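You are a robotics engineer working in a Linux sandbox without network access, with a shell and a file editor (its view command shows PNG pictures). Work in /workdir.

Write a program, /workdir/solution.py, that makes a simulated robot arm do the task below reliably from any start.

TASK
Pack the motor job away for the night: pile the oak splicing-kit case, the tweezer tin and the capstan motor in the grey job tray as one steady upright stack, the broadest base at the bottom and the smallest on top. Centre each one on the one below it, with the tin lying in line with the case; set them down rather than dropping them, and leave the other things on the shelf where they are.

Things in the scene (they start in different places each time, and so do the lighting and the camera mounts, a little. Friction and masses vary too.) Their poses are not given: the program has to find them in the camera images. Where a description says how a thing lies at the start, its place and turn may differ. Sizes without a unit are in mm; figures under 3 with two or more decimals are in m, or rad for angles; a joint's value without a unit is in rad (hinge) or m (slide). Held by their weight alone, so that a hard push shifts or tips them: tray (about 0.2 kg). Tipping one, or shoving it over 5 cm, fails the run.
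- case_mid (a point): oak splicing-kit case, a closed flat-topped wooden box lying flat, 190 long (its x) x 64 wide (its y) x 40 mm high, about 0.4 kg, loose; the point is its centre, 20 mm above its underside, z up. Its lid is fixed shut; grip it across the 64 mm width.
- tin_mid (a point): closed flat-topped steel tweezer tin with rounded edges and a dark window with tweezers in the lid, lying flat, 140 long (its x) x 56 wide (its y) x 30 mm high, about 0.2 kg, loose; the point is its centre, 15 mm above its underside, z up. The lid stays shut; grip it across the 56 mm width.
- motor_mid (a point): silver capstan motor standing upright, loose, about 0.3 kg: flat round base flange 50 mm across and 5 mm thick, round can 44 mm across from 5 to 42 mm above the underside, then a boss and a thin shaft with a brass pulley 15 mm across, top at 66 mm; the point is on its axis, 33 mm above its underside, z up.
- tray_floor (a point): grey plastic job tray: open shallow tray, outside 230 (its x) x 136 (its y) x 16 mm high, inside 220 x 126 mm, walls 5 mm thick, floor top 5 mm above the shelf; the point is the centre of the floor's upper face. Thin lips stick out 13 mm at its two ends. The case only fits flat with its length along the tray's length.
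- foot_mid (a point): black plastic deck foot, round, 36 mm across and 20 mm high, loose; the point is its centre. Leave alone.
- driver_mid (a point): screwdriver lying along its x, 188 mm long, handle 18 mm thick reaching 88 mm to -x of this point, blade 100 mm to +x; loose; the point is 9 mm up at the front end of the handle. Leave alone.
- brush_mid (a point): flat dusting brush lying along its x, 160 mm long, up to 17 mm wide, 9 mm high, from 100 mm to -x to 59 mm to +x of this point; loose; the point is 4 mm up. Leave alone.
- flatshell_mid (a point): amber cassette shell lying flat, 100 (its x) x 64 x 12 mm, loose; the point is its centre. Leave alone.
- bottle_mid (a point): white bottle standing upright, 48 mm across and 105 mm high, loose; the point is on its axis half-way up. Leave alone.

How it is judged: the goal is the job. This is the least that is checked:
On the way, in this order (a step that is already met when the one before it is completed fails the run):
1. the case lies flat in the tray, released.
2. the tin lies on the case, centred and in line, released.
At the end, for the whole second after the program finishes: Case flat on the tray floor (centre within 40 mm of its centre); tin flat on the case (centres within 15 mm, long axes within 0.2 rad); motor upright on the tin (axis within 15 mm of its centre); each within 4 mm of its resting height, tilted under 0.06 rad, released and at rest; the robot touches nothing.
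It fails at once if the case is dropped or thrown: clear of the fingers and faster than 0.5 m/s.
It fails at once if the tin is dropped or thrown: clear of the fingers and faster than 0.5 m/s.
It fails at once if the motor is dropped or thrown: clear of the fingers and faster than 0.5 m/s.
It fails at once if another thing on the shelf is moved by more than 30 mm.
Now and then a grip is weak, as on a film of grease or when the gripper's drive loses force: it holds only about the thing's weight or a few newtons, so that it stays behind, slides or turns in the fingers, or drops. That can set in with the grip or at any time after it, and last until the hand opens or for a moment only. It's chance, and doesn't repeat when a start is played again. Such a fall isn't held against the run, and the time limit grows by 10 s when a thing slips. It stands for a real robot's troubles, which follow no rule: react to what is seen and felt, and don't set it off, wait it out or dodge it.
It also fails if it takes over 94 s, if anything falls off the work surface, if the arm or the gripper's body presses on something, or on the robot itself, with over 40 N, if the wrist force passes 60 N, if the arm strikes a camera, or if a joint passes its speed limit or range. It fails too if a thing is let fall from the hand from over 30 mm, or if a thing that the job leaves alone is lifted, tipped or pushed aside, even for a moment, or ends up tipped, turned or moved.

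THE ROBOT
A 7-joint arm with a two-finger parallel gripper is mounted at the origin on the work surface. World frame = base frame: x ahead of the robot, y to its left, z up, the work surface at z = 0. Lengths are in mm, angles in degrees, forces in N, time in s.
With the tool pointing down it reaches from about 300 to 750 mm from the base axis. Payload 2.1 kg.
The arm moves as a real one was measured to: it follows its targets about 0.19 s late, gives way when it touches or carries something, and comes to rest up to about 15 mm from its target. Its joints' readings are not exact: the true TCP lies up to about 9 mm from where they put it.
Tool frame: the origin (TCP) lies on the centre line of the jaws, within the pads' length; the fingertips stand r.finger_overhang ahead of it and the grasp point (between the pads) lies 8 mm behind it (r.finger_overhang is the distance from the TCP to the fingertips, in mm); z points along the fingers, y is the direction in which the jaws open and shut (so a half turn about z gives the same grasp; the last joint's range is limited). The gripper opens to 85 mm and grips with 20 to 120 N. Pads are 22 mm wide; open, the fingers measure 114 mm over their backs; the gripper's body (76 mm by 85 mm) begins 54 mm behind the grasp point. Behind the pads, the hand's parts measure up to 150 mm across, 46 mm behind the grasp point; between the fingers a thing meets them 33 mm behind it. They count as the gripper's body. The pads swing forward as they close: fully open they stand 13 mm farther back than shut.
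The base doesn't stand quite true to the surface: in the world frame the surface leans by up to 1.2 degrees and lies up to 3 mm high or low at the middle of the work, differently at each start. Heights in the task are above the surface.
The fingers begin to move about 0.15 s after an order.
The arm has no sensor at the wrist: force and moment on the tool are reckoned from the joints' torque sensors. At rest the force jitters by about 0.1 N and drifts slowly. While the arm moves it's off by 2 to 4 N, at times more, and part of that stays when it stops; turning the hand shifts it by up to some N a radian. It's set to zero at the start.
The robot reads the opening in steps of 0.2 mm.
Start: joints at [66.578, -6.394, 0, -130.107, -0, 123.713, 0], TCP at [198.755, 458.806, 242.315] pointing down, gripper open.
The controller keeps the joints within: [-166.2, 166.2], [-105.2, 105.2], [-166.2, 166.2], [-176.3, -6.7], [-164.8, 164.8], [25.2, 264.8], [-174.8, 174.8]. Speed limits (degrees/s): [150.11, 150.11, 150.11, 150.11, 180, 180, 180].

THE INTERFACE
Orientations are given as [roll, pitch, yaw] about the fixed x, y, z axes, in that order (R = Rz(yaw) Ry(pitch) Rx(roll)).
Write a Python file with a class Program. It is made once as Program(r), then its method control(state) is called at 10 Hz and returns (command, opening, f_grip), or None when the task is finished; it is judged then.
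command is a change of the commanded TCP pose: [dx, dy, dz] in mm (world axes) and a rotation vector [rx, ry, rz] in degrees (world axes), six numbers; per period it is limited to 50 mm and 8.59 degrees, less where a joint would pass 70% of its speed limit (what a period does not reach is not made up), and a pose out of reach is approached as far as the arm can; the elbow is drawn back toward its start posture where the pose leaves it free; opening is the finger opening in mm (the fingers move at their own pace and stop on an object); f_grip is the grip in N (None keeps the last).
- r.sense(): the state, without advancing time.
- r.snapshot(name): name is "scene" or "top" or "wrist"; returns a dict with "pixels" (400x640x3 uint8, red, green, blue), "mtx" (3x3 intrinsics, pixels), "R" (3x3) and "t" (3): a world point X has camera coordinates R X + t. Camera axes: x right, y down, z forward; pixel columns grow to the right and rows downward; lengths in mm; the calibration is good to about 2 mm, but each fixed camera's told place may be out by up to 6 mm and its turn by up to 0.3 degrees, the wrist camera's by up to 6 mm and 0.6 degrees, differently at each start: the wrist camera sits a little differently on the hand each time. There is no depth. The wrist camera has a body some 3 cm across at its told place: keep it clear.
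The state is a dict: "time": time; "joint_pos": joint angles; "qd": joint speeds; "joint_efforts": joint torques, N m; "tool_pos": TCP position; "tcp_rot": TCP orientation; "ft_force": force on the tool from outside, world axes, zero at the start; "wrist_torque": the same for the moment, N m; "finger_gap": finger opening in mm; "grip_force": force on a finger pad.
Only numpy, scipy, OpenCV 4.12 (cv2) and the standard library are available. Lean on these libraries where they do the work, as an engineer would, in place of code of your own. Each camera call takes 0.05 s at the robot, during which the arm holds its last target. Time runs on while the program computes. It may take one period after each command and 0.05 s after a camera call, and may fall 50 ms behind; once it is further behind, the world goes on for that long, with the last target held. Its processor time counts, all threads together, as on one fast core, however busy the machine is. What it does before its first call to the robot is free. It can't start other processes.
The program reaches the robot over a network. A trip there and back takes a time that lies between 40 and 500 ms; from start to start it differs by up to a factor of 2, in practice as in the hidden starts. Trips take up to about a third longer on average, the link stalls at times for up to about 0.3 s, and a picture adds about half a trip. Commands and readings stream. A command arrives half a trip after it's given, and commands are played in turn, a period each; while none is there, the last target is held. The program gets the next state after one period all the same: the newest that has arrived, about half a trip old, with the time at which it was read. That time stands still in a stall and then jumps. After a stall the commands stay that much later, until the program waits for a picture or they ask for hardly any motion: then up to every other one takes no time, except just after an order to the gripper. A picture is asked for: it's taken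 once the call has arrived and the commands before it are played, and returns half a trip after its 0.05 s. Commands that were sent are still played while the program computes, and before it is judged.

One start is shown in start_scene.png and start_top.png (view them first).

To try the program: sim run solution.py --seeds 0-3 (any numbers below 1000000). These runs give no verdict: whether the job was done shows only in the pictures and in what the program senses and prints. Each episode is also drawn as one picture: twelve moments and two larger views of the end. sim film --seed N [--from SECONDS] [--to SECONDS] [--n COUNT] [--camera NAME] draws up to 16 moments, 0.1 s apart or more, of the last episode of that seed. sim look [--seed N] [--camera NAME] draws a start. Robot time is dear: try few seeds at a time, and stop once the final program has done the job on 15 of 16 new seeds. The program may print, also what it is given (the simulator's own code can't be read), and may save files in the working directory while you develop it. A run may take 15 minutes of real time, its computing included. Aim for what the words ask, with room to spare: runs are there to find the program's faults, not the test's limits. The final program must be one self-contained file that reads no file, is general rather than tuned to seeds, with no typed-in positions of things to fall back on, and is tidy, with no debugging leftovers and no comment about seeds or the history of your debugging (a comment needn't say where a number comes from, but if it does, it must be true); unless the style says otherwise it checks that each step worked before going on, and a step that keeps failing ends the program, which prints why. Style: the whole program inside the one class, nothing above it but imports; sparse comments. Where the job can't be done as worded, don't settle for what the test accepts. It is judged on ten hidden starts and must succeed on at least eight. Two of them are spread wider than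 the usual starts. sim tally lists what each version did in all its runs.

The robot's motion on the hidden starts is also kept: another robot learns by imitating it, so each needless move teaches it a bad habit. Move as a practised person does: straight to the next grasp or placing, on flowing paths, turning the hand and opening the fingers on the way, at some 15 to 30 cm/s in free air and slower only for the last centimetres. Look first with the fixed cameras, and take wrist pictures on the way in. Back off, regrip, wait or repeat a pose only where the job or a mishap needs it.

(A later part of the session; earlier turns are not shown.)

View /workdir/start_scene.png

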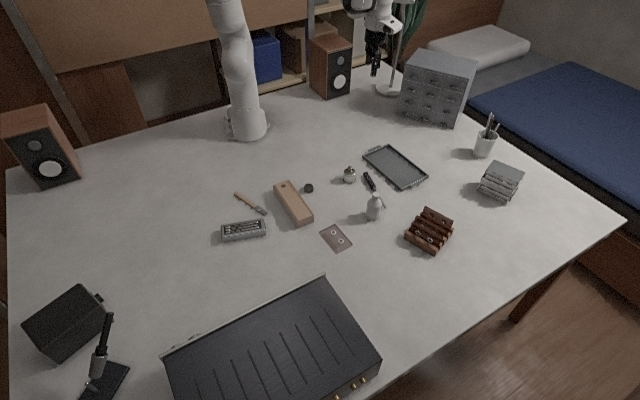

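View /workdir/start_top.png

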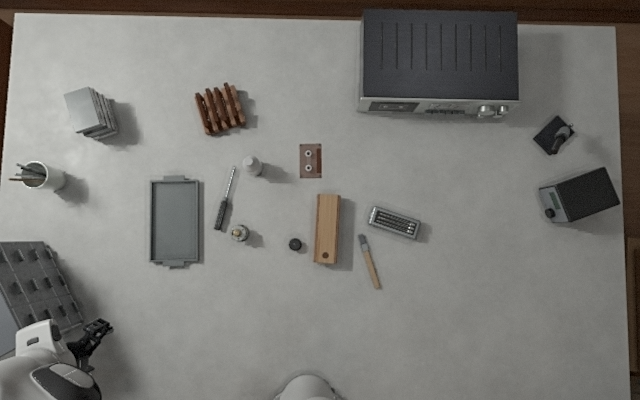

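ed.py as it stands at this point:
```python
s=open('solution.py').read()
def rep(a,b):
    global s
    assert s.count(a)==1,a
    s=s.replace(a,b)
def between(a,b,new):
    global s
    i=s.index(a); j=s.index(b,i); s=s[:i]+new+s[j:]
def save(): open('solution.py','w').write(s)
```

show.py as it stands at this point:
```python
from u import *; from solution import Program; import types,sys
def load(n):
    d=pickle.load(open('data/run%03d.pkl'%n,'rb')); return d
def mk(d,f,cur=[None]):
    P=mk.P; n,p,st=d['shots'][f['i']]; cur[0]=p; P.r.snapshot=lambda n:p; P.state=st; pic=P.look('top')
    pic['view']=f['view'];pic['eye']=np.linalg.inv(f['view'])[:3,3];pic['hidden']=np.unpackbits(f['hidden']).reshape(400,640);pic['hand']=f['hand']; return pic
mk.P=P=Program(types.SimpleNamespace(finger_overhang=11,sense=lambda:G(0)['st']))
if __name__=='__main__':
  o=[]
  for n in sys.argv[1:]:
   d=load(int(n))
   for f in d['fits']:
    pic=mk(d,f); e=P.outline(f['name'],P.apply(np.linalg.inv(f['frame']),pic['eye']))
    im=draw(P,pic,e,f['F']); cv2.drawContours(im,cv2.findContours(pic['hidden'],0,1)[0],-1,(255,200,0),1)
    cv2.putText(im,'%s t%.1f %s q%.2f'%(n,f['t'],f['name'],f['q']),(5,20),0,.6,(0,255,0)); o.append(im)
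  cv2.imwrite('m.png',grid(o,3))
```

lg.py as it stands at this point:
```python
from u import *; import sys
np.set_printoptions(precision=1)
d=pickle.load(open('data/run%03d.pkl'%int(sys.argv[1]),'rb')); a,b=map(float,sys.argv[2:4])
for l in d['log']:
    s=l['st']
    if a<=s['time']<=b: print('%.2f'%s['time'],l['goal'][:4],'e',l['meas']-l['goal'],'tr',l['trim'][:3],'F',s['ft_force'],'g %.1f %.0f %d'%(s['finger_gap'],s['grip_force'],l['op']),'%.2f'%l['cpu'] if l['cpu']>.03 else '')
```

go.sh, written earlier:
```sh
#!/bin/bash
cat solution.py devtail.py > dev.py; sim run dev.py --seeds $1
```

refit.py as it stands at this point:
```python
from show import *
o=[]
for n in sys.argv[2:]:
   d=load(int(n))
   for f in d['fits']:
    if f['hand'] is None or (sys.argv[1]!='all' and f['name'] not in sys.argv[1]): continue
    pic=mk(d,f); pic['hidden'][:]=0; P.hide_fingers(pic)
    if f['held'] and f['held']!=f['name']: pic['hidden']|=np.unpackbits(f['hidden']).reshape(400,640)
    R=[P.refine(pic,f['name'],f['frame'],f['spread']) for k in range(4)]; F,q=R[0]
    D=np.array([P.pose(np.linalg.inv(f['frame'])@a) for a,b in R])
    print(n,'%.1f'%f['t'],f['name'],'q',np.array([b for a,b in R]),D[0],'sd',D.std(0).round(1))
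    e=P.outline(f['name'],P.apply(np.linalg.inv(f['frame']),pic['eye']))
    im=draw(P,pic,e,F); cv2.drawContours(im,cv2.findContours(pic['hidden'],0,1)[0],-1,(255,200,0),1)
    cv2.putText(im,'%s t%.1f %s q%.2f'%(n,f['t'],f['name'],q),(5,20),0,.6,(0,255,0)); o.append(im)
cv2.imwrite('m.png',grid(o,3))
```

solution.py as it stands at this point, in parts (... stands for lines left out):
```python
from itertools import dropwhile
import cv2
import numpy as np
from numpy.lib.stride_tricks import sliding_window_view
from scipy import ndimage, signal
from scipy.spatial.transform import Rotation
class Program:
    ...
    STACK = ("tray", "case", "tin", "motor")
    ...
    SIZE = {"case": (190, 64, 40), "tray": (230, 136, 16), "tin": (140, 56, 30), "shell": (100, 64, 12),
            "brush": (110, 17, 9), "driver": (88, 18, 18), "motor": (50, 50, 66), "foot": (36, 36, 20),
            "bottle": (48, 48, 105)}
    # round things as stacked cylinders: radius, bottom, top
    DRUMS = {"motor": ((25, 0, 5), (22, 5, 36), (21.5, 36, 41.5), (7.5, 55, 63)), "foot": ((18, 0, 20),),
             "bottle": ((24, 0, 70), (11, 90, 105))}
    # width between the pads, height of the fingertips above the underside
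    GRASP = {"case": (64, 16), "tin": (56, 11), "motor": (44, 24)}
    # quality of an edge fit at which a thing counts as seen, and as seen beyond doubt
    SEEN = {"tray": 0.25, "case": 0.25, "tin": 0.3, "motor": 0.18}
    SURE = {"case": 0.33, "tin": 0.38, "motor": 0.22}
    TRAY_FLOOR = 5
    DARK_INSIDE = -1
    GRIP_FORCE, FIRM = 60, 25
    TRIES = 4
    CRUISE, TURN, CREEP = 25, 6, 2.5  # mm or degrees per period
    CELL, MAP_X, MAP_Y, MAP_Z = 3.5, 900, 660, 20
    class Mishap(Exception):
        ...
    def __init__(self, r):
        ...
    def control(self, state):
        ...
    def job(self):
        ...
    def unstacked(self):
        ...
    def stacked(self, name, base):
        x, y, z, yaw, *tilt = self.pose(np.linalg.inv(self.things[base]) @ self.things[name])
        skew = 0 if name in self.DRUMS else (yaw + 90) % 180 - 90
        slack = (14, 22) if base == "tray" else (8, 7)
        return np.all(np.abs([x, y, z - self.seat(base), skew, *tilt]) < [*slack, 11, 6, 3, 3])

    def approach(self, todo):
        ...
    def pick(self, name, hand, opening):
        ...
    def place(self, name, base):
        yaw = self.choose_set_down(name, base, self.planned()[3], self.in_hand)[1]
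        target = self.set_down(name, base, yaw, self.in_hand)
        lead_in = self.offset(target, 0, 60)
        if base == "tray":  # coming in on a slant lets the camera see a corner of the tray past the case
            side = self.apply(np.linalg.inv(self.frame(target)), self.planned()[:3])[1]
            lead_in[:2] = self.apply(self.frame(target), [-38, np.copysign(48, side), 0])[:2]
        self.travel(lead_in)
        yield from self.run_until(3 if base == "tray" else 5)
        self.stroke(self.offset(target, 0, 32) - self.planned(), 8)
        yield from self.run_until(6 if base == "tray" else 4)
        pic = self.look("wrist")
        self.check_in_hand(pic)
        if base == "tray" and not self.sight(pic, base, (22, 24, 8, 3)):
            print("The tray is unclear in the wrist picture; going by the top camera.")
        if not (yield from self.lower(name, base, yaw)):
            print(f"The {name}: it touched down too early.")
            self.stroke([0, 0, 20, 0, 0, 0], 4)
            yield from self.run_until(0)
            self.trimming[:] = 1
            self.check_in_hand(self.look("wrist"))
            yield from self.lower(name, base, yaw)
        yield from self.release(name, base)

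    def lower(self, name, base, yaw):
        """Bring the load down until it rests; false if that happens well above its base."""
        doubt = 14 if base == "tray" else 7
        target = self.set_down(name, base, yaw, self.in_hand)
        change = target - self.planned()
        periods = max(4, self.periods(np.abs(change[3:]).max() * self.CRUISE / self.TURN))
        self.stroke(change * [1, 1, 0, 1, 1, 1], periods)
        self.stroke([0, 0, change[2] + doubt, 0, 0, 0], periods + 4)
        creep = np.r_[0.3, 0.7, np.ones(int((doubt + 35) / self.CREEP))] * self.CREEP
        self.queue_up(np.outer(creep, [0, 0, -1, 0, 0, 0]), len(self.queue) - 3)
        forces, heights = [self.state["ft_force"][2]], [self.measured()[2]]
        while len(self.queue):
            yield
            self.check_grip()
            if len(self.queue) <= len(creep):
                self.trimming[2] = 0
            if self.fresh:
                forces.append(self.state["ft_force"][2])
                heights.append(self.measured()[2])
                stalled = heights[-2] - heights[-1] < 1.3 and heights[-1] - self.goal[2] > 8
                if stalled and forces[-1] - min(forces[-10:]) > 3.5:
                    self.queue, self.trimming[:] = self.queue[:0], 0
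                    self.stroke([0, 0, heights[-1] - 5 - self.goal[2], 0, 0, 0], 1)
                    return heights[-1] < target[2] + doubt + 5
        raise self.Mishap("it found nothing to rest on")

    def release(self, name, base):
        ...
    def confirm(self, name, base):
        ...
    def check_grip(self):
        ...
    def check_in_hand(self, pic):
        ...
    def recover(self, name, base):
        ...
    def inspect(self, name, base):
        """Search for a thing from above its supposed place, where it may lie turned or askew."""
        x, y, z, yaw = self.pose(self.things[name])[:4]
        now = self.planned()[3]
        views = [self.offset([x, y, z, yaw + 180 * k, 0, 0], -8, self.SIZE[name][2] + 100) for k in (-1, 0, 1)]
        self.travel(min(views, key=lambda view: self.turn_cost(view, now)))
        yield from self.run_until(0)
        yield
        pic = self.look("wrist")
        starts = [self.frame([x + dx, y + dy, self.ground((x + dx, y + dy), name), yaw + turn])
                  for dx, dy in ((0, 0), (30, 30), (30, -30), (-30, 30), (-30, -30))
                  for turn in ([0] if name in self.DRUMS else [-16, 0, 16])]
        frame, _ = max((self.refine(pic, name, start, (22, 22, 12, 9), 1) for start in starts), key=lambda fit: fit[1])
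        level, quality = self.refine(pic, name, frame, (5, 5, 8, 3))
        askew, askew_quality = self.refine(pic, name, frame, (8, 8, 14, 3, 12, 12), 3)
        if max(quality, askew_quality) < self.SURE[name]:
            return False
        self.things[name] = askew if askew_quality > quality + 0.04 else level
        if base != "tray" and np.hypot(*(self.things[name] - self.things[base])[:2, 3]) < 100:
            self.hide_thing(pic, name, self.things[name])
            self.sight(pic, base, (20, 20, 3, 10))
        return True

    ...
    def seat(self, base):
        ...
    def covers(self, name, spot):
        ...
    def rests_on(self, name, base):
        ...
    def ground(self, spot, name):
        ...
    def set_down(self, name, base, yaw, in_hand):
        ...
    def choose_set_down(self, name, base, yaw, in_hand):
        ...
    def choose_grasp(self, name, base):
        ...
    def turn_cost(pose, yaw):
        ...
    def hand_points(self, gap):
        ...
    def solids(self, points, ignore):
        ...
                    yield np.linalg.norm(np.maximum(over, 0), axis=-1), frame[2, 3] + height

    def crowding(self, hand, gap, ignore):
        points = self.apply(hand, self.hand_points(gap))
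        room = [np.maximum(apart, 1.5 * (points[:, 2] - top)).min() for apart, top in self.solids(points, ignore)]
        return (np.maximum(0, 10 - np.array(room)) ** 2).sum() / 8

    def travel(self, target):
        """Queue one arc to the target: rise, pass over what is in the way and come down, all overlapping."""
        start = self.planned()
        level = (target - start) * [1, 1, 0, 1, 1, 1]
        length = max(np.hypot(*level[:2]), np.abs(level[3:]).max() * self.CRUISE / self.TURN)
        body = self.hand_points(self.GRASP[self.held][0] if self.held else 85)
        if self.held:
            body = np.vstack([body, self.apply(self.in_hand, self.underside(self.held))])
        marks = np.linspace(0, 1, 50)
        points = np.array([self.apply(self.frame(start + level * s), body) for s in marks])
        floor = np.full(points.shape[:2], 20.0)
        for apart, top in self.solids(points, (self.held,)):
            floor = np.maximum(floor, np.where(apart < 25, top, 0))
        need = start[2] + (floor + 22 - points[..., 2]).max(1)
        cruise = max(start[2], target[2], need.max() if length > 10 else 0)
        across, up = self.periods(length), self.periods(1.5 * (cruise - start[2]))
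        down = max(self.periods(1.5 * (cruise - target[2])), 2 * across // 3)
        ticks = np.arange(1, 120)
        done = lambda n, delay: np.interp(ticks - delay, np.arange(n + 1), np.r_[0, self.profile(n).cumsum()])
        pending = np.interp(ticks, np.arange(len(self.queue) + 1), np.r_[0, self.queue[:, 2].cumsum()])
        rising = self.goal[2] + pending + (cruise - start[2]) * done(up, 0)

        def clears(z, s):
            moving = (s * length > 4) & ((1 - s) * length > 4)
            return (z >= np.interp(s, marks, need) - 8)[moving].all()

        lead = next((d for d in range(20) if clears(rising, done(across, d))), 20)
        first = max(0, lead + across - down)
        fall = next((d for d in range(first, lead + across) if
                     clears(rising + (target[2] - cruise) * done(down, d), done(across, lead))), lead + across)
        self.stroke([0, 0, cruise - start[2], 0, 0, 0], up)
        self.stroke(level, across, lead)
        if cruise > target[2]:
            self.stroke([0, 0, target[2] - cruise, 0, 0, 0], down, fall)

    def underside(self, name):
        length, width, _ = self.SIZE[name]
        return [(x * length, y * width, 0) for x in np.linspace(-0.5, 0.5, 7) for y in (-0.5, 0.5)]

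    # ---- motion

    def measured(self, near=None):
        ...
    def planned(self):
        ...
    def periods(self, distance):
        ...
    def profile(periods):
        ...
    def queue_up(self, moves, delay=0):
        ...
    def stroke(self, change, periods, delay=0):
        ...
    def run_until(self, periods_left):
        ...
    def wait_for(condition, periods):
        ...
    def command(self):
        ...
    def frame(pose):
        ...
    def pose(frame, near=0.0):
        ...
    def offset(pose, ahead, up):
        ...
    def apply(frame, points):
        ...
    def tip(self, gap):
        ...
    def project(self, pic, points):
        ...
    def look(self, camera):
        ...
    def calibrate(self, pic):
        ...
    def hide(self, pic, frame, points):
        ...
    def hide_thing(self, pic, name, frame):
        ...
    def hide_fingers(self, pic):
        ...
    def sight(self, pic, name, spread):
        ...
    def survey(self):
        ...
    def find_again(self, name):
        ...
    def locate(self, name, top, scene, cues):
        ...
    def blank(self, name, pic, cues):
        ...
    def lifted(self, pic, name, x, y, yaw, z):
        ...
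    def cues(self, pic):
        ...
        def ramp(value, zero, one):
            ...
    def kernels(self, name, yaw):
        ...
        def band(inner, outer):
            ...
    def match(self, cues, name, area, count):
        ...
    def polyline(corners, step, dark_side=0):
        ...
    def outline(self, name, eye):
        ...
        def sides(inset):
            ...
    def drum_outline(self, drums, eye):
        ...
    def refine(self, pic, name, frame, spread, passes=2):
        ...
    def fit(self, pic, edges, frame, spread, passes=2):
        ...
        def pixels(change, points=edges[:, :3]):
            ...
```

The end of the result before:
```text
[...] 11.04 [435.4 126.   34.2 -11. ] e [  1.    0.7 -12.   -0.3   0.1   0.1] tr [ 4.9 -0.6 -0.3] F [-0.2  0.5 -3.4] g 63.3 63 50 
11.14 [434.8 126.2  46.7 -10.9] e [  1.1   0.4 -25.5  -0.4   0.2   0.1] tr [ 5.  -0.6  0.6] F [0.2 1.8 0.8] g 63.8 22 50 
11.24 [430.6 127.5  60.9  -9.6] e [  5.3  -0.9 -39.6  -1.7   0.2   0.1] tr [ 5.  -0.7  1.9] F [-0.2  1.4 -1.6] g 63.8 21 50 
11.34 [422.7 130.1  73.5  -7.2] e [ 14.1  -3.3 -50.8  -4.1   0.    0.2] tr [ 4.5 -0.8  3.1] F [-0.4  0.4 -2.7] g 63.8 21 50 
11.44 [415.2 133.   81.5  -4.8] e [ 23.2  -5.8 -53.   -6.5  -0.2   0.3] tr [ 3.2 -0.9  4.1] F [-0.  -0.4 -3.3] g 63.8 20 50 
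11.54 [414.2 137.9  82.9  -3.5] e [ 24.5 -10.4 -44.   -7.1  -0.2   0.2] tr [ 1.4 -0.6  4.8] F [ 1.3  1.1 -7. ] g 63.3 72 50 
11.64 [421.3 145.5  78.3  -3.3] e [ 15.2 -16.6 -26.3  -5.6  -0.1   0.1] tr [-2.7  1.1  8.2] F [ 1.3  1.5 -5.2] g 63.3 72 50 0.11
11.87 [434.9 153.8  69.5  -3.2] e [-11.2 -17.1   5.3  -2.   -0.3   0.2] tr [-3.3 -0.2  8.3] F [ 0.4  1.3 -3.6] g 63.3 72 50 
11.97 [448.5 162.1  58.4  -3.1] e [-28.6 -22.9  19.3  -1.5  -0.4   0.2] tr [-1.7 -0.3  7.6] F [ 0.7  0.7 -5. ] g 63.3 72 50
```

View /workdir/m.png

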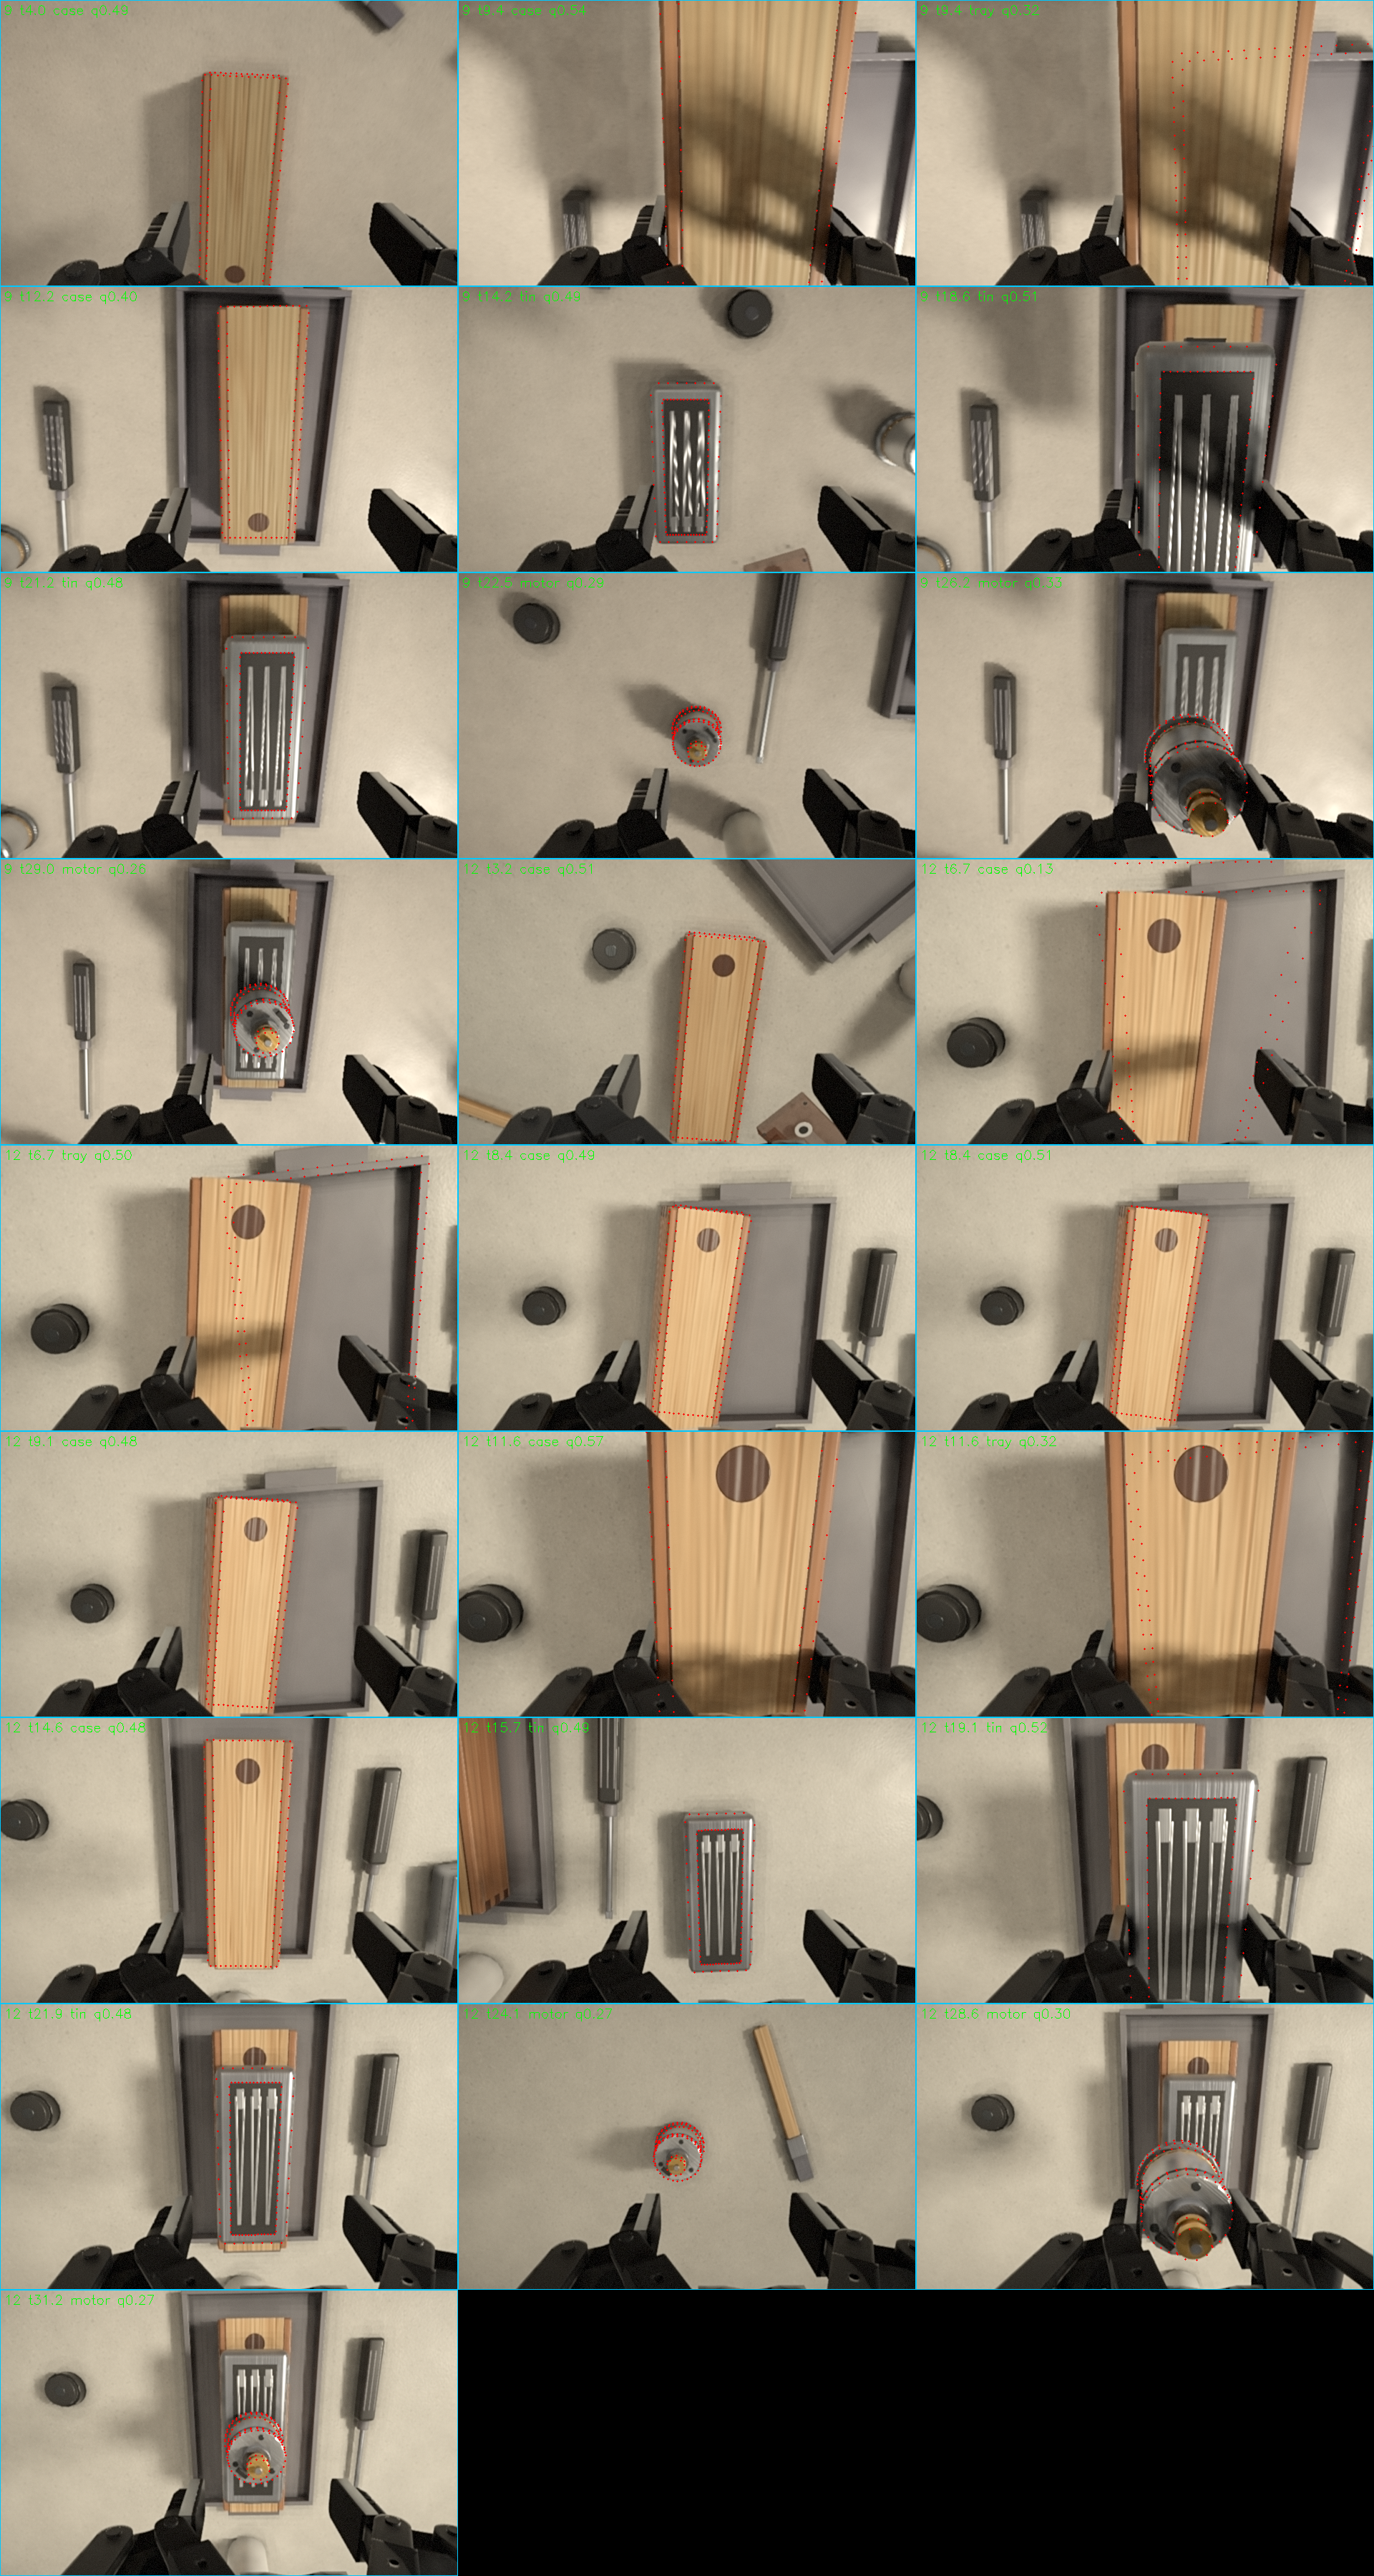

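```bash
cd /workdir; python3 - <<'E'
from ed import *
rep('[-38, np.copysign(48, side), 0]','[-36, np.copysign(24, side), 0]')
rep('lead_in = self.offset(target, 0, 60)','lead_in = self.offset(target, 0, 56)')
rep('''                    self.queue, self.trimming[:] = self.queue[:0], 0
''','''                    self.queue, self.trimming[:] = self.queue[:0], 0
                    self.trim[:2] *= 0.6  # at rest the arm would creep on toward the full trim
''')
rep('{"case": (64, 16), "tin": (56, 11)','{"case": (64, 18), "tin": (56, 13)')
rep('SURE = {"case": 0.33','SURE = {"case": 0.36')
rep('else (8, 7)','else (9, 8)')
rep('''        if base != "tray" and np.hypot(*(self.things[name] - self.things[base])[:2, 3]) < 100:''','''        if np.hypot(*(self.things[name] - self.things[base])[:2, 3]) < 100:''')
rep('self.sight(pic, base, (20, 20, 3, 10))','self.sight(pic, base, (20, 20, 5, 8))')
between('    def travel(self','    def underside','''    def headroom(self, start, level):
        """The least height of the hand at even steps along a level move."""
        body = self.hand_points(self.GRASP[self.held][0] if self.held else 85)
        if self.held:
            body = np.vstack([body, self.apply(self.in_hand, self.underside(self.held))])
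        points = np.array([self.apply(self.frame(start + level * s), body) for s in np.linspace(0, 1, 50)])
        floor = np.full(points.shape[:2], 20.0)
        for apart, top in self.solids(points, (self.held,)):
            floor = np.maximum(floor, np.where(apart < 25, top, 0))
        return start[2] + (floor + 22 - points[..., 2]).max(1)

    def travel(self, target):
        """Queue one arc to the target: lift, climb over what is in the way and come down, all overlapping."""
        start = self.planned()
        level = (target - start) * [1, 1, 0, 1, 1, 1]
        length = max(np.hypot(*level[:2]), np.abs(level[3:]).max() * self.CRUISE / self.TURN)
        need = self.headroom(start, level)
        peak = max(start[2], target[2], need.max() if length > 10 else 0)
        lift = np.clip(need[:5].max(), start[2], peak) - start[2]
        climb, fall = peak - start[2] - lift, target[2] - peak
        across, lifting = self.periods(length), self.periods(1.3 * lift)
        falling = max(self.periods(1.5 * fall), 2 * across // 3)

        def progress(steps, delay=0):
            return np.interp(np.arange(1, 120) - delay, np.arange(len(steps) + 1), np.r_[0, steps.cumsum()])

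        def clears(lead, climbing, fall_from=120):
            s = progress(self.profile(across), lead)
            z = (self.goal[2] + progress(self.queue[:, 2]) + lift * progress(self.profile(lifting))
                 + climb * progress(self.profile(climbing)) + fall * progress(self.profile(falling), fall_from))
            moving = (s * length > 4) & ((1 - s) * length > 4)
            return (z >= np.interp(s, np.linspace(0, 1, len(need)), need) - 8)[moving].all()

        steepest = self.periods(1.5 * climb)
        timings = ((lead, climbing) for lead in range(16) for climbing in [*range(lead + across - 4, steepest, -2), steepest])
        lead, climbing = next((timing for timing in timings if clears(*timing)), (max(lifting, steepest), steepest))
        end = lead + across
        fall_from = next((t for t in range(max(0, end - falling), end) if clears(lead, climbing, t)), end)
        self.stroke(level, across, lead)
        for rise, periods, delay in ((lift, lifting, 0), (climb, climbing, 0), (fall, falling, fall_from)):
            if abs(rise) > 0.01:
                self.stroke([0, 0, rise, 0, 0, 0], periods, delay)

''')
save()
E
./go.sh 100-103 | grep -v "inhand\|drawn"
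```

```text
seed 100: ran (32.57 s, 0.47 s of it while the program computed)
  peaks (forces smoothed over 0.04 s; joint_speed as a share of its limit): {'wrist_N': 11.87, 'joint_speed': 0.24}
  printed:
    3.2 see case q0.28 [523.6 132.3  -4.9  43.5] d [ 7.8 -3.9 -4.9 -0.2  0.   0. ]
    8.0 see tray q0.35 [ 429.  -459.1    1.4   -3.8] d [-1.3 -0.6  1.4  0.2  0.   0. ]
    10.9 see case q0.36 [ 431.6 -458.4    6.3   -3.9] d [-0.4 -0.2  0.2  0.1  0.   0. ]
       STACKED case [ 2.6  0.8  5.2 -0.1]
    14.6 see tin q0.37 [424.8 417.   -4.   24.1] d [14.2  5.6 -4.  -1.1  0.   0. ]
    23.2 see tin q0.39 [ 432.5 -458.5   43.8   -2.9] d [-0.9 -0.  -5.1  0.8  0.   0. ]
       STACKED tin [ 0.8 -0.  37.5  1. ]
    24.6 see motor q0.23 [ 481.4 -149.3    0.5   -4.1] d [-0.   1.   0.5 -0.2  0.   0. ]
    31.1 see motor q0.30 [ 435.2 -458.8   71.4   -3.3] d [ 1.4 -0.1 -1.1  0.7  0.   0. ]
       STACKED motor [ 2.7 -0.2 27.7 -0.5]
    Stack complete.
    data/run015.pkl
seed 101: ran (31.57 s, 0.57 s of it while the program computed)
  peaks (forces smoothed over 0.04 s; joint_speed as a share of its limit): {'wrist_N': 11.98, 'joint_speed': 0.31}
  printed:
    3.9 see case q0.50 [ 521.3 -116.8   -6.   -13.4] d [ 3.7 -5.7 -6.   0.5  0.   0. ]
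    7.2 see tray q0.50 [ 452.5 -323.1    3.5    0.8] d [ 0.5 -6.2  3.5  0.5  0.   0. ]
    10.4 see case q0.44 [ 456.6 -324.2   -0.7    0.9] d [ 3.6 -1.4 -3.   0.   0.   0. ]
       STACKED case [ 4.  -1.1  2.   0.1]
    12.2 see tin q0.49 [550.3  54.2  -5.   59.1] d [-2.4 -6.  -5.   0.4  0.   0. ]
    18.6 see tin q0.52 [ 457.8 -325.5   42.8    0.4] d [ 1.1 -0.1  0.  -0.1  0.   0. ]
       STACKED tin [ 1.2 -1.4 43.6 -0.5]
    21.9 see motor q0.28 [545.7 464.2  -8.5   0.6] d [12.  -3.1 -8.5 -0.3  0.   0. ]
    30.1 see motor q0.29 [ 461.6 -324.8   68.7    0.7] d [ 1.8 -0.3 -3.1 -0.1  0.   0. ]
       STACKED motor [ 3.7  0.7 25.9  0.3]
    Stack complete.
    data/run014.pkl
seed 102: ran (30.21 s, 0.54 s of it while the program computed)
  peaks (forces smoothed over 0.04 s; joint_speed as a share of its limit): {'wrist_N': 10.97, 'joint_speed': 0.3}
  printed:
    4.3 see case q0.52 [ 543.8 -194.3   -7.8   18.1] d [ -9.  -10.4  -7.8  -0.3   0.    0. ]
    8.2 see tray q0.50 [411.4 146.1   1.2  -1.3] d [-1.1 -4.   1.2  0.5  0.   0. ]
    11.4 see case q0.48 [417.  146.2   1.5  -1.5] d [ 3.  -0.7 -1.9 -0.1  0.   0. ]
       STACKED case [ 5.5  0.3  3.1 -0.2]
    12.8 see tin q0.51 [417.5 429.5   0.7  29.4] d [-0.  -9.   0.7 -0.1  0.   0. ]
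    19.0 see tin q0.49 [417.1 146.1  43.1  -2.1] d [ 1.9 -0.5 -1.2 -0.1  0.   0. ]
       STACKED tin [ 0.2 -0.1 41.6 -0.6]
    21.4 see motor q0.21 [ 567.3 -408.2   -2.4   -2.2] d [ -2.6 -18.3  -2.4  -0.7   0.    0. ]
    28.7 see motor q0.28 [419.8 145.7  72.2  -2.4] d [ 3.4 -1.2 -1.3 -0.3  0.   0. ]
       STACKED motor [ 2.7 -0.3 29.1 -0.3]
    Stack complete.
    data/run013.pkl
seed 103: ran (39.2 s, 0.48 s of it while the program computed)
  peaks (forces smoothed over 0.04 s; joint_speed as a share of its limit): {'wrist_N': 10.79, 'joint_speed': 0.4}
  printed:
    3.8 see case q0.48 [615.3 -26.   -4.2 -59.9] d [19.4 -6.4 -4.2 -0.1  0.   0. ]
    7.8 see tray q0.36 [355.6 262.2   4.3   3.8] d [  5.7 -12.6   4.3   0.7   0.    0. ]
    11.3 see case q0.44 [356.1 261.3   1.1   4.6] d [-0.2 -0.6  1.4  0.6  0.   0. ]
       STACKED case [ 0.4 -0.9  6.4  0.7]
    13.0 see tin q0.47 [ 419.  -137.6   -6.    12.9] d [ -1.8 -18.   -6.    0.4   0.    0. ]
    19.8 see tin q0.45 [359.6 261.   40.7   4.5] d [ 3.3 -1.   0.6 -0.   0.   0. ]
       STACKED tin [ 3.5 -0.6 39.6 -0.1]
    22.1 see motor q0.19 [ 389.6 -289.3    3.3    4.7] d [  6.3 -20.3   3.3   0.1   0.    0. ]
    30.4 see motor q0.21 [345.  258.9  63.8   4.1] d [-16.2  -0.2   0.2  -0.4   0.    0. ]
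       STACKED motor [-14.7  -1.   23.1  -0.4]
    The motor: it does not sit squarely on the tin.
    32.1 see tin q0.47 [362.5 259.7  40.2   4.2] d [ 2.8 -1.5 -0.5 -0.3  0.   0. ]
    32.1 inspect True 0.28 0.30 [345.9 265.3  68.6   3.6   0.    0. ]
    32.6 see motor q0.27 [345.4 265.7  68.9   4.4] d [-0.5  0.5  0.2  0.3  0.   0. ]
    37.7 see motor q0.25 [365.7 260.8  69.5   4.4] d [ 1.5  0.1 -0.2  0.1  0.   0. ]
       STACKED motor [ 3.2  0.9 29.3  0.2]
    Stack complete.
    data/run016.pkl
4 run
```

```bash
cd /workdir; python3 - <<'E'
from show import *
o=[]
for n,idx in ((15,(0,2,4,7)),(13,(7,)),(16,(7,8,9,12))):
  d=load(n)
  for i in idx:
    f=d['fits'][i];pic=mk(d,f); e=P.outline(f['name'],P.apply(np.linalg.inv(f['frame']),pic['eye']))
    im=draw(P,pic,e,f['F']); cv2.putText(im,'%s t%.1f %s q%.2f'%(n,f['t'],f['name'],f['q']),(5,20),0,.6,(0,255,0)); o.append(im)
    if f['held']==f['name']: print(P.pose(np.linalg.inv(f['hand'])@f['F']))
cv2.imwrite('m.png',grid(o,3))
E
python3 lg.py 16 22 25; python3 lg.py 16 27 29.5
```

View /workdir/m.png

```text
[ 13.56  -0.3  -44.1   -0.04 -34.28   0.02]
22.03 [ 373.7 -269.5  144.2    4.6] e [-7.  50.4 20.8  0.1 -0.7 -0.8] tr [-0.9 -1.7  1.1] F [-1.5 -1.1 -0.8] g 66.0 0 66 
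22.13 [ 374.8 -271.5  133.3    4.6] e [-7.6 31.4 29.8  0.1 -0.4 -0.7] tr [ 0.8 -4.7 -1.5] F [-0.9 -1.   0.5] g 66.0 0 66 0.07
22.38 [ 381.6 -279.7  120.5    4.6] e [-15.5  13.7  28.8  -0.    1.1   0.1] tr [ 2.8 -2.9  0.5] F [-2.2 -2.  -0.8] g 66.0 0 66 
22.47 [ 388.4 -287.9  106.7    4.7] e [-21.8  19.9  37.7  -0.    1.5   0.2] tr [ 3.8 -2.9  0.8] F [-1.4 -1.1  0.2] g 66.0 0 66 
22.57 [ 389.6 -289.3   93.2    4.7] e [-19.6  19.9  44.9   0.    1.2   0.4] tr [ 3.8 -3.7  0.5] F [-0.8 -0.4 -0.2] g 66.0 0 66 
22.68 [ 389.6 -289.3   81.1    4.7] e [-13.9  16.3  49.    0.1   0.5   0.4] tr [ 3.6 -4.7  0.1] F [-1.6  0.6  0.2] g 66.0 0 66 
22.77 [ 389.6 -289.3   70.8    4.7] e [-7.6 10.5 48.7  0.1 -0.1  0.3] tr [ 3.2 -5.3 -0.5] F [-1.  -0.7  0.7] g 66.0 0 66 
22.88 [ 389.6 -289.3   60.7    4.7] e [-3.9  5.2 45.   0.1 -0.1  0.1] tr [ 3.3 -5.5 -0.9] F [-0.6 -1.5  0.6] g 66.0 0 66 
22.98 [ 389.6 -289.3   50.9    4.7] e [-3.1  2.2 39.8  0.1  0.2 -0. ] tr [ 3.8 -5.3 -0.9] F [-1.4 -1.6  0.4] g 66.0 0 66 
23.07 [ 389.6 -289.3   43.     4.7] e [-3.3  1.  34.   0.1  0.7 -0.1] tr [ 4.4 -5.  -0.7] F [-0.7 -1.  -1.3] g 66.0 0 66 
23.17 [ 389.6 -289.3   37.9    4.7] e [-3.2  0.6 28.2  0.1  0.9 -0.1] tr [ 4.8 -4.9 -0.8] F [-0.9 -0.8 -1.2] g 66.0 0 66 
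23.27 [ 389.6 -289.3   35.9    4.7] e [-2.6  0.6 19.4  0.1  1.  -0. ] tr [ 5.  -4.9 -0.6] F [-1.7 -0.7 -0.5] g 66.0 0 66 
23.38 [ 389.6 -289.3   35.6    4.7] e [-1.9  0.6 11.3  0.1  0.8  0. ] tr [ 5.1 -4.9 -0.6] F [-1.4 -2.1  0.1] g 66.0 0 66 
23.48 [ 389.6 -289.3   35.6    4.7] e [-1.5  0.4  4.7  0.1  0.7  0.1] tr [ 5.1 -4.9 -0.3] F [-0.4 -0.6 -0.7] g 66.0 0 30 
23.57 [ 389.6 -289.3   35.6    4.7] e [-1.3  0.1  0.6  0.1  0.6  0.1] tr [ 5.1 -4.8  0.3] F [-1.  -0.6 -0.8] g 66.0 0 30 
23.68 [ 389.6 -289.3   35.6    4.7] e [-1.  -0.3 -0.9  0.1  0.4  0.1] tr [ 5.1 -4.6  0.7] F [-0.6 -1.  -0.6] g 66.0 0 30 
23.77 [ 389.6 -289.3   35.6    4.7] e [-0.3 -0.6 -1.  -0.   0.3  0.1] tr [ 4.9 -4.3  0.8] F [-1.  -0.3 -0.4] g 54.2 0 30 
23.88 [ 389.6 -289.3   36.3    4.7] e [ 0.9 -1.1 -0.9 -0.1  0.1  0.1] tr [ 4.2 -3.9  0.5] F [-2.  -1.6 -1.4] g 40.2 62 30 0.04
23.98 [ 389.6 -289.3   41.4    4.7] e [ 1.8 -1.3 -5.6 -0.1 -0.1  0.2] tr [ 3.5 -3.6  0.3] F [-2.3 -0.6 -2.6] g 40.0 61 30 
24.07 [ 389.5 -288.7   52.3    4.7] e [  2.   -1.5 -16.8  -0.1  -0.2   0.3] tr [ 3.  -3.6  0.4] F [-3.1 -0.4  2.3] g 40.0 61 30 
24.18 [ 389.3 -283.8   66.5    4.7] e [  2.5  -6.6 -31.   -0.1  -0.2   0.3] tr [ 2.5 -3.4  1. ] F [-2.6 -0.4  0.5] g 40.0 61 30 
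24.27 [ 388.6 -271.8   79.3    4.7] e [  3.1 -18.8 -43.6   0.2  -0.1   0.2] tr [ 2.2 -3.1  2.3] F [-2.7 -0.5 -3.6] g 40.0 60 30 
24.38 [ 387.6 -252.8   87.6    4.7] e [  4.9 -39.  -49.4   0.6  -0.1  -0.2] tr [ 1.6 -2.1  3.5] F [-2.6 -1.  -4.4] g 40.0 61 30 
24.48 [ 386.4 -229.4   92.2    4.7] e [  8.2 -61.8 -46.5   0.7  -0.1  -0.5] tr [ 0.2 -1.2  4.6] F [-1.  -1.6 -4.7] g 40.0 61 30 
24.57 [ 385.1 -205.5   96.2    4.7] e [ 11.8 -80.  -38.3   0.6  -0.1  -0.5] tr [-1.6 -0.9  5.7] F [-1.4 -3.6 -4.4] g 40.0 61 30 
24.68 [ 383.9 -181.6  100.2    4.7] e [ 14.5 -90.5 -29.1   0.3  -0.3  -0.4] tr [-3.  -0.9  6.5] F [-0.1 -3.2 -2.5] g 40.0 61 30 
24.77 [ 382.6 -157.7  104.3    4.7] e [ 15.5 -93.2 -22.3   0.2  -0.5  -0.1] tr [-3.9 -0.9  6.5] F [-0.9 -2.9 -2.1] g 40.0 61 30 
24.88 [ 381.3 -133.7  108.3    4.7] e [ 15.1 -90.9 -18.9   0.2  -0.5   0.2] tr [-4.6 -1.   6.4] F [-1.5 -2.3 -2.8] g 40.0 61 30 
24.98 [ 380.1 -109.8  112.3    4.7] e [ 13.6 -87.4 -17.8   0.3  -0.4   0.4] tr [-5.  -1.1  6.3] F [-2.  -1.2 -3.1] g 40.0 61 30 
27.03 [360.9 261.1 136.5   4.7] e [-9.8 -4.8 14.4 -0.2 -0.4  0.4] tr [3.4 2.4 3.7] F [-1.1  0.6 -3.7] g 40.0 61 30 
27.13 [362.  261.2 134.    4.7] e [-10.7  -3.2  12.4  -0.2  -2.6   0.3] tr [5.2 2.7 4.6] F [-1.3 -0.5 -2.5] g 40.0 61 30 
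27.23 [363.7 261.4 132.7   4.7] e [-11.3  -2.7   9.6  -0.3  -6.9   0.1] tr [6.1 3.1 4.9] F [-0.8 -0.5 -3.1] g 40.0 61 30 
27.33 [365.7 261.5 131.4   4.7] e [-11.3  -2.9   7.3  -0.2 -12.1  -0.1] tr [5.9 3.4 5. ] F [-0.6 -2.4 -2.3] g 40.0 61 30 
27.43 [367.9 261.7 130.1   4.7] e [-10.1  -2.5   6.1  -0.6 -16.9   0.1] tr [5.  3.4 4.8] F [-1.5 -0.6 -2.8] g 40.0 61 30 
27.53 [369.9 261.9 128.9   4.7] e [-10.7  -4.1   6.3  -0.8 -19.6  -0.4] tr [4.7 3.7 4.4] F [-3.1 -1.3 -3.2] g 40.0 61 30 
27.63 [371.6 262.  127.6   4.7] e [-10.8  -6.2   8.2  -0.9 -19.9  -1. ] tr [4.7 4.4 3.8] F [-2.6 -0.6 -2.6] g 40.0 61 30 
27.73 [372.7 262.1 126.3   4.7] e [ -9.5  -7.1  10.4  -1.  -17.6  -1.2] tr [4.8 5.1 3. ] F [-1.6 -1.4 -3.5] g 40.0 61 30 
27.83 [373.1 262.1 125.    4.7] e [ -6.7  -6.9  11.3  -1.  -13.5  -1.2] tr [4.8 5.8 2. ] F [-1.6 -0.6 -1.9] g 40.0 61 30 
27.93 [373.2 262.1 123.7   4.7] e [-2.8 -5.7  9.5 -1.1 -8.8 -1. ] tr [4.4 6.5 1.4] F [-0.9 -1.2 -3. ] g 40.0 61 30 
28.03 [373.2 262.1 122.7   4.7] e [ 1.3 -4.1  5.  -1.1 -5.2 -0.7] tr [3.2 7.  2.2] F [-0.3 -1.2 -1.9] g 40.0 61 30 
28.12 [373.2 262.1 121.3   4.7] e [ 4.4 -2.4  0.2 -1.  -3.1 -0.5] tr [1.2 6.9 2.2] F [ 0.1 -1.4 -3.6] g 40.0 61 30 
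28.23 [373.2 262.1 119.3   4.7] e [ 6.2 -0.5 -3.8 -0.8 -1.7 -0.2] tr [-0.8  6.2  2.2] F [-0.7 -1.8 -2.4] g 40.0 61 30 
28.33 [373.2 262.1 116.7   4.7] e [ 5.6  1.2 -3.7 -0.6 -1.  -0.2] tr [-1.6  5.1  2.2] F [-0.5 -2.3 -3.3] g 40.0 61 30 
28.43 [373.2 262.1 114.2   4.7] e [ 3.7  2.5 -1.3 -0.4 -0.6 -0.2] tr [-1.5  4.   2.2] F [-0.3 -0.9 -3.2] g 40.0 61 30 
28.53 [373.2 262.1 111.7   4.7] e [ 2.   3.2  1.3 -0.2 -0.4 -0.2] tr [-1.   3.   2.2] F [-0.1 -1.2 -2.9] g 40.0 61 30 
28.63 [373.2 262.1 109.2   4.7] e [ 1.5  3.4  3.4 -0.1 -0.3 -0.3] tr [-0.7  2.3  2.2] F [-0.7 -1.6 -2.4] g 40.0 61 30 
28.73 [373.2 262.1 106.7   4.7] e [ 1.5  2.6  4.9 -0.1 -0.2 -0.3] tr [-0.8  2.2  2.2] F [-0.2 -1.8 -2.6] g 40.0 61 30 
28.83 [373.2 262.1 104.2   4.7] e [ 1.6  1.1  5.9 -0.1 -0.1 -0.4] tr [-1.1  2.6  2.2] F [-0.3 -1.3 -1.9] g 40.0 61 30 
28.93 [373.2 262.1 101.7   4.7] e [ 1.6 -0.3  6.5 -0.2  0.1 -0.3] tr [-1.3  3.4  2.2] F [-0.6 -1.9 -1.7] g 40.0 61 30 
29.02 [373.2 262.1  99.2   4.7] e [ 1.7 -0.6  8.4 -0.2  0.3 -0.2] tr [-1.6  3.8  2.2] F [-0.1 -1.3  2.2] g 40.0 61 30 
29.13 [373.2 262.1 102.6   4.7] e [ 1.8 -0.7  5.  -0.2  0.3 -0.1] tr [-0.9  2.3  2.2] F [-0.4 -1.9  3.8] g 40.0 61 64 
29.23 [373.2 262.1 102.6   4.7] e [ 1.7 -0.6  4.8 -0.2  0.3 -0.1] tr [-0.9  2.3  2.2] F [-0.1 -2.1  6.3] g 40.0 61 64 
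29.33 [373.2 262.1 102.6   4.7] e [ 1.7 -0.6  4.7 -0.1  0.3 -0.1] tr [-0.9  2.3  2.2] F [-0.5 -2.2  7.3] g 40.0 61 64 
29.43 [373.1 262.1 102.9   4.7] e [ 1.5 -0.5  3.9 -0.1  0.3 -0.1] tr [-0.9  2.3  2.2] F [-1.2 -0.4  0.7] g 52.0 0 64
```

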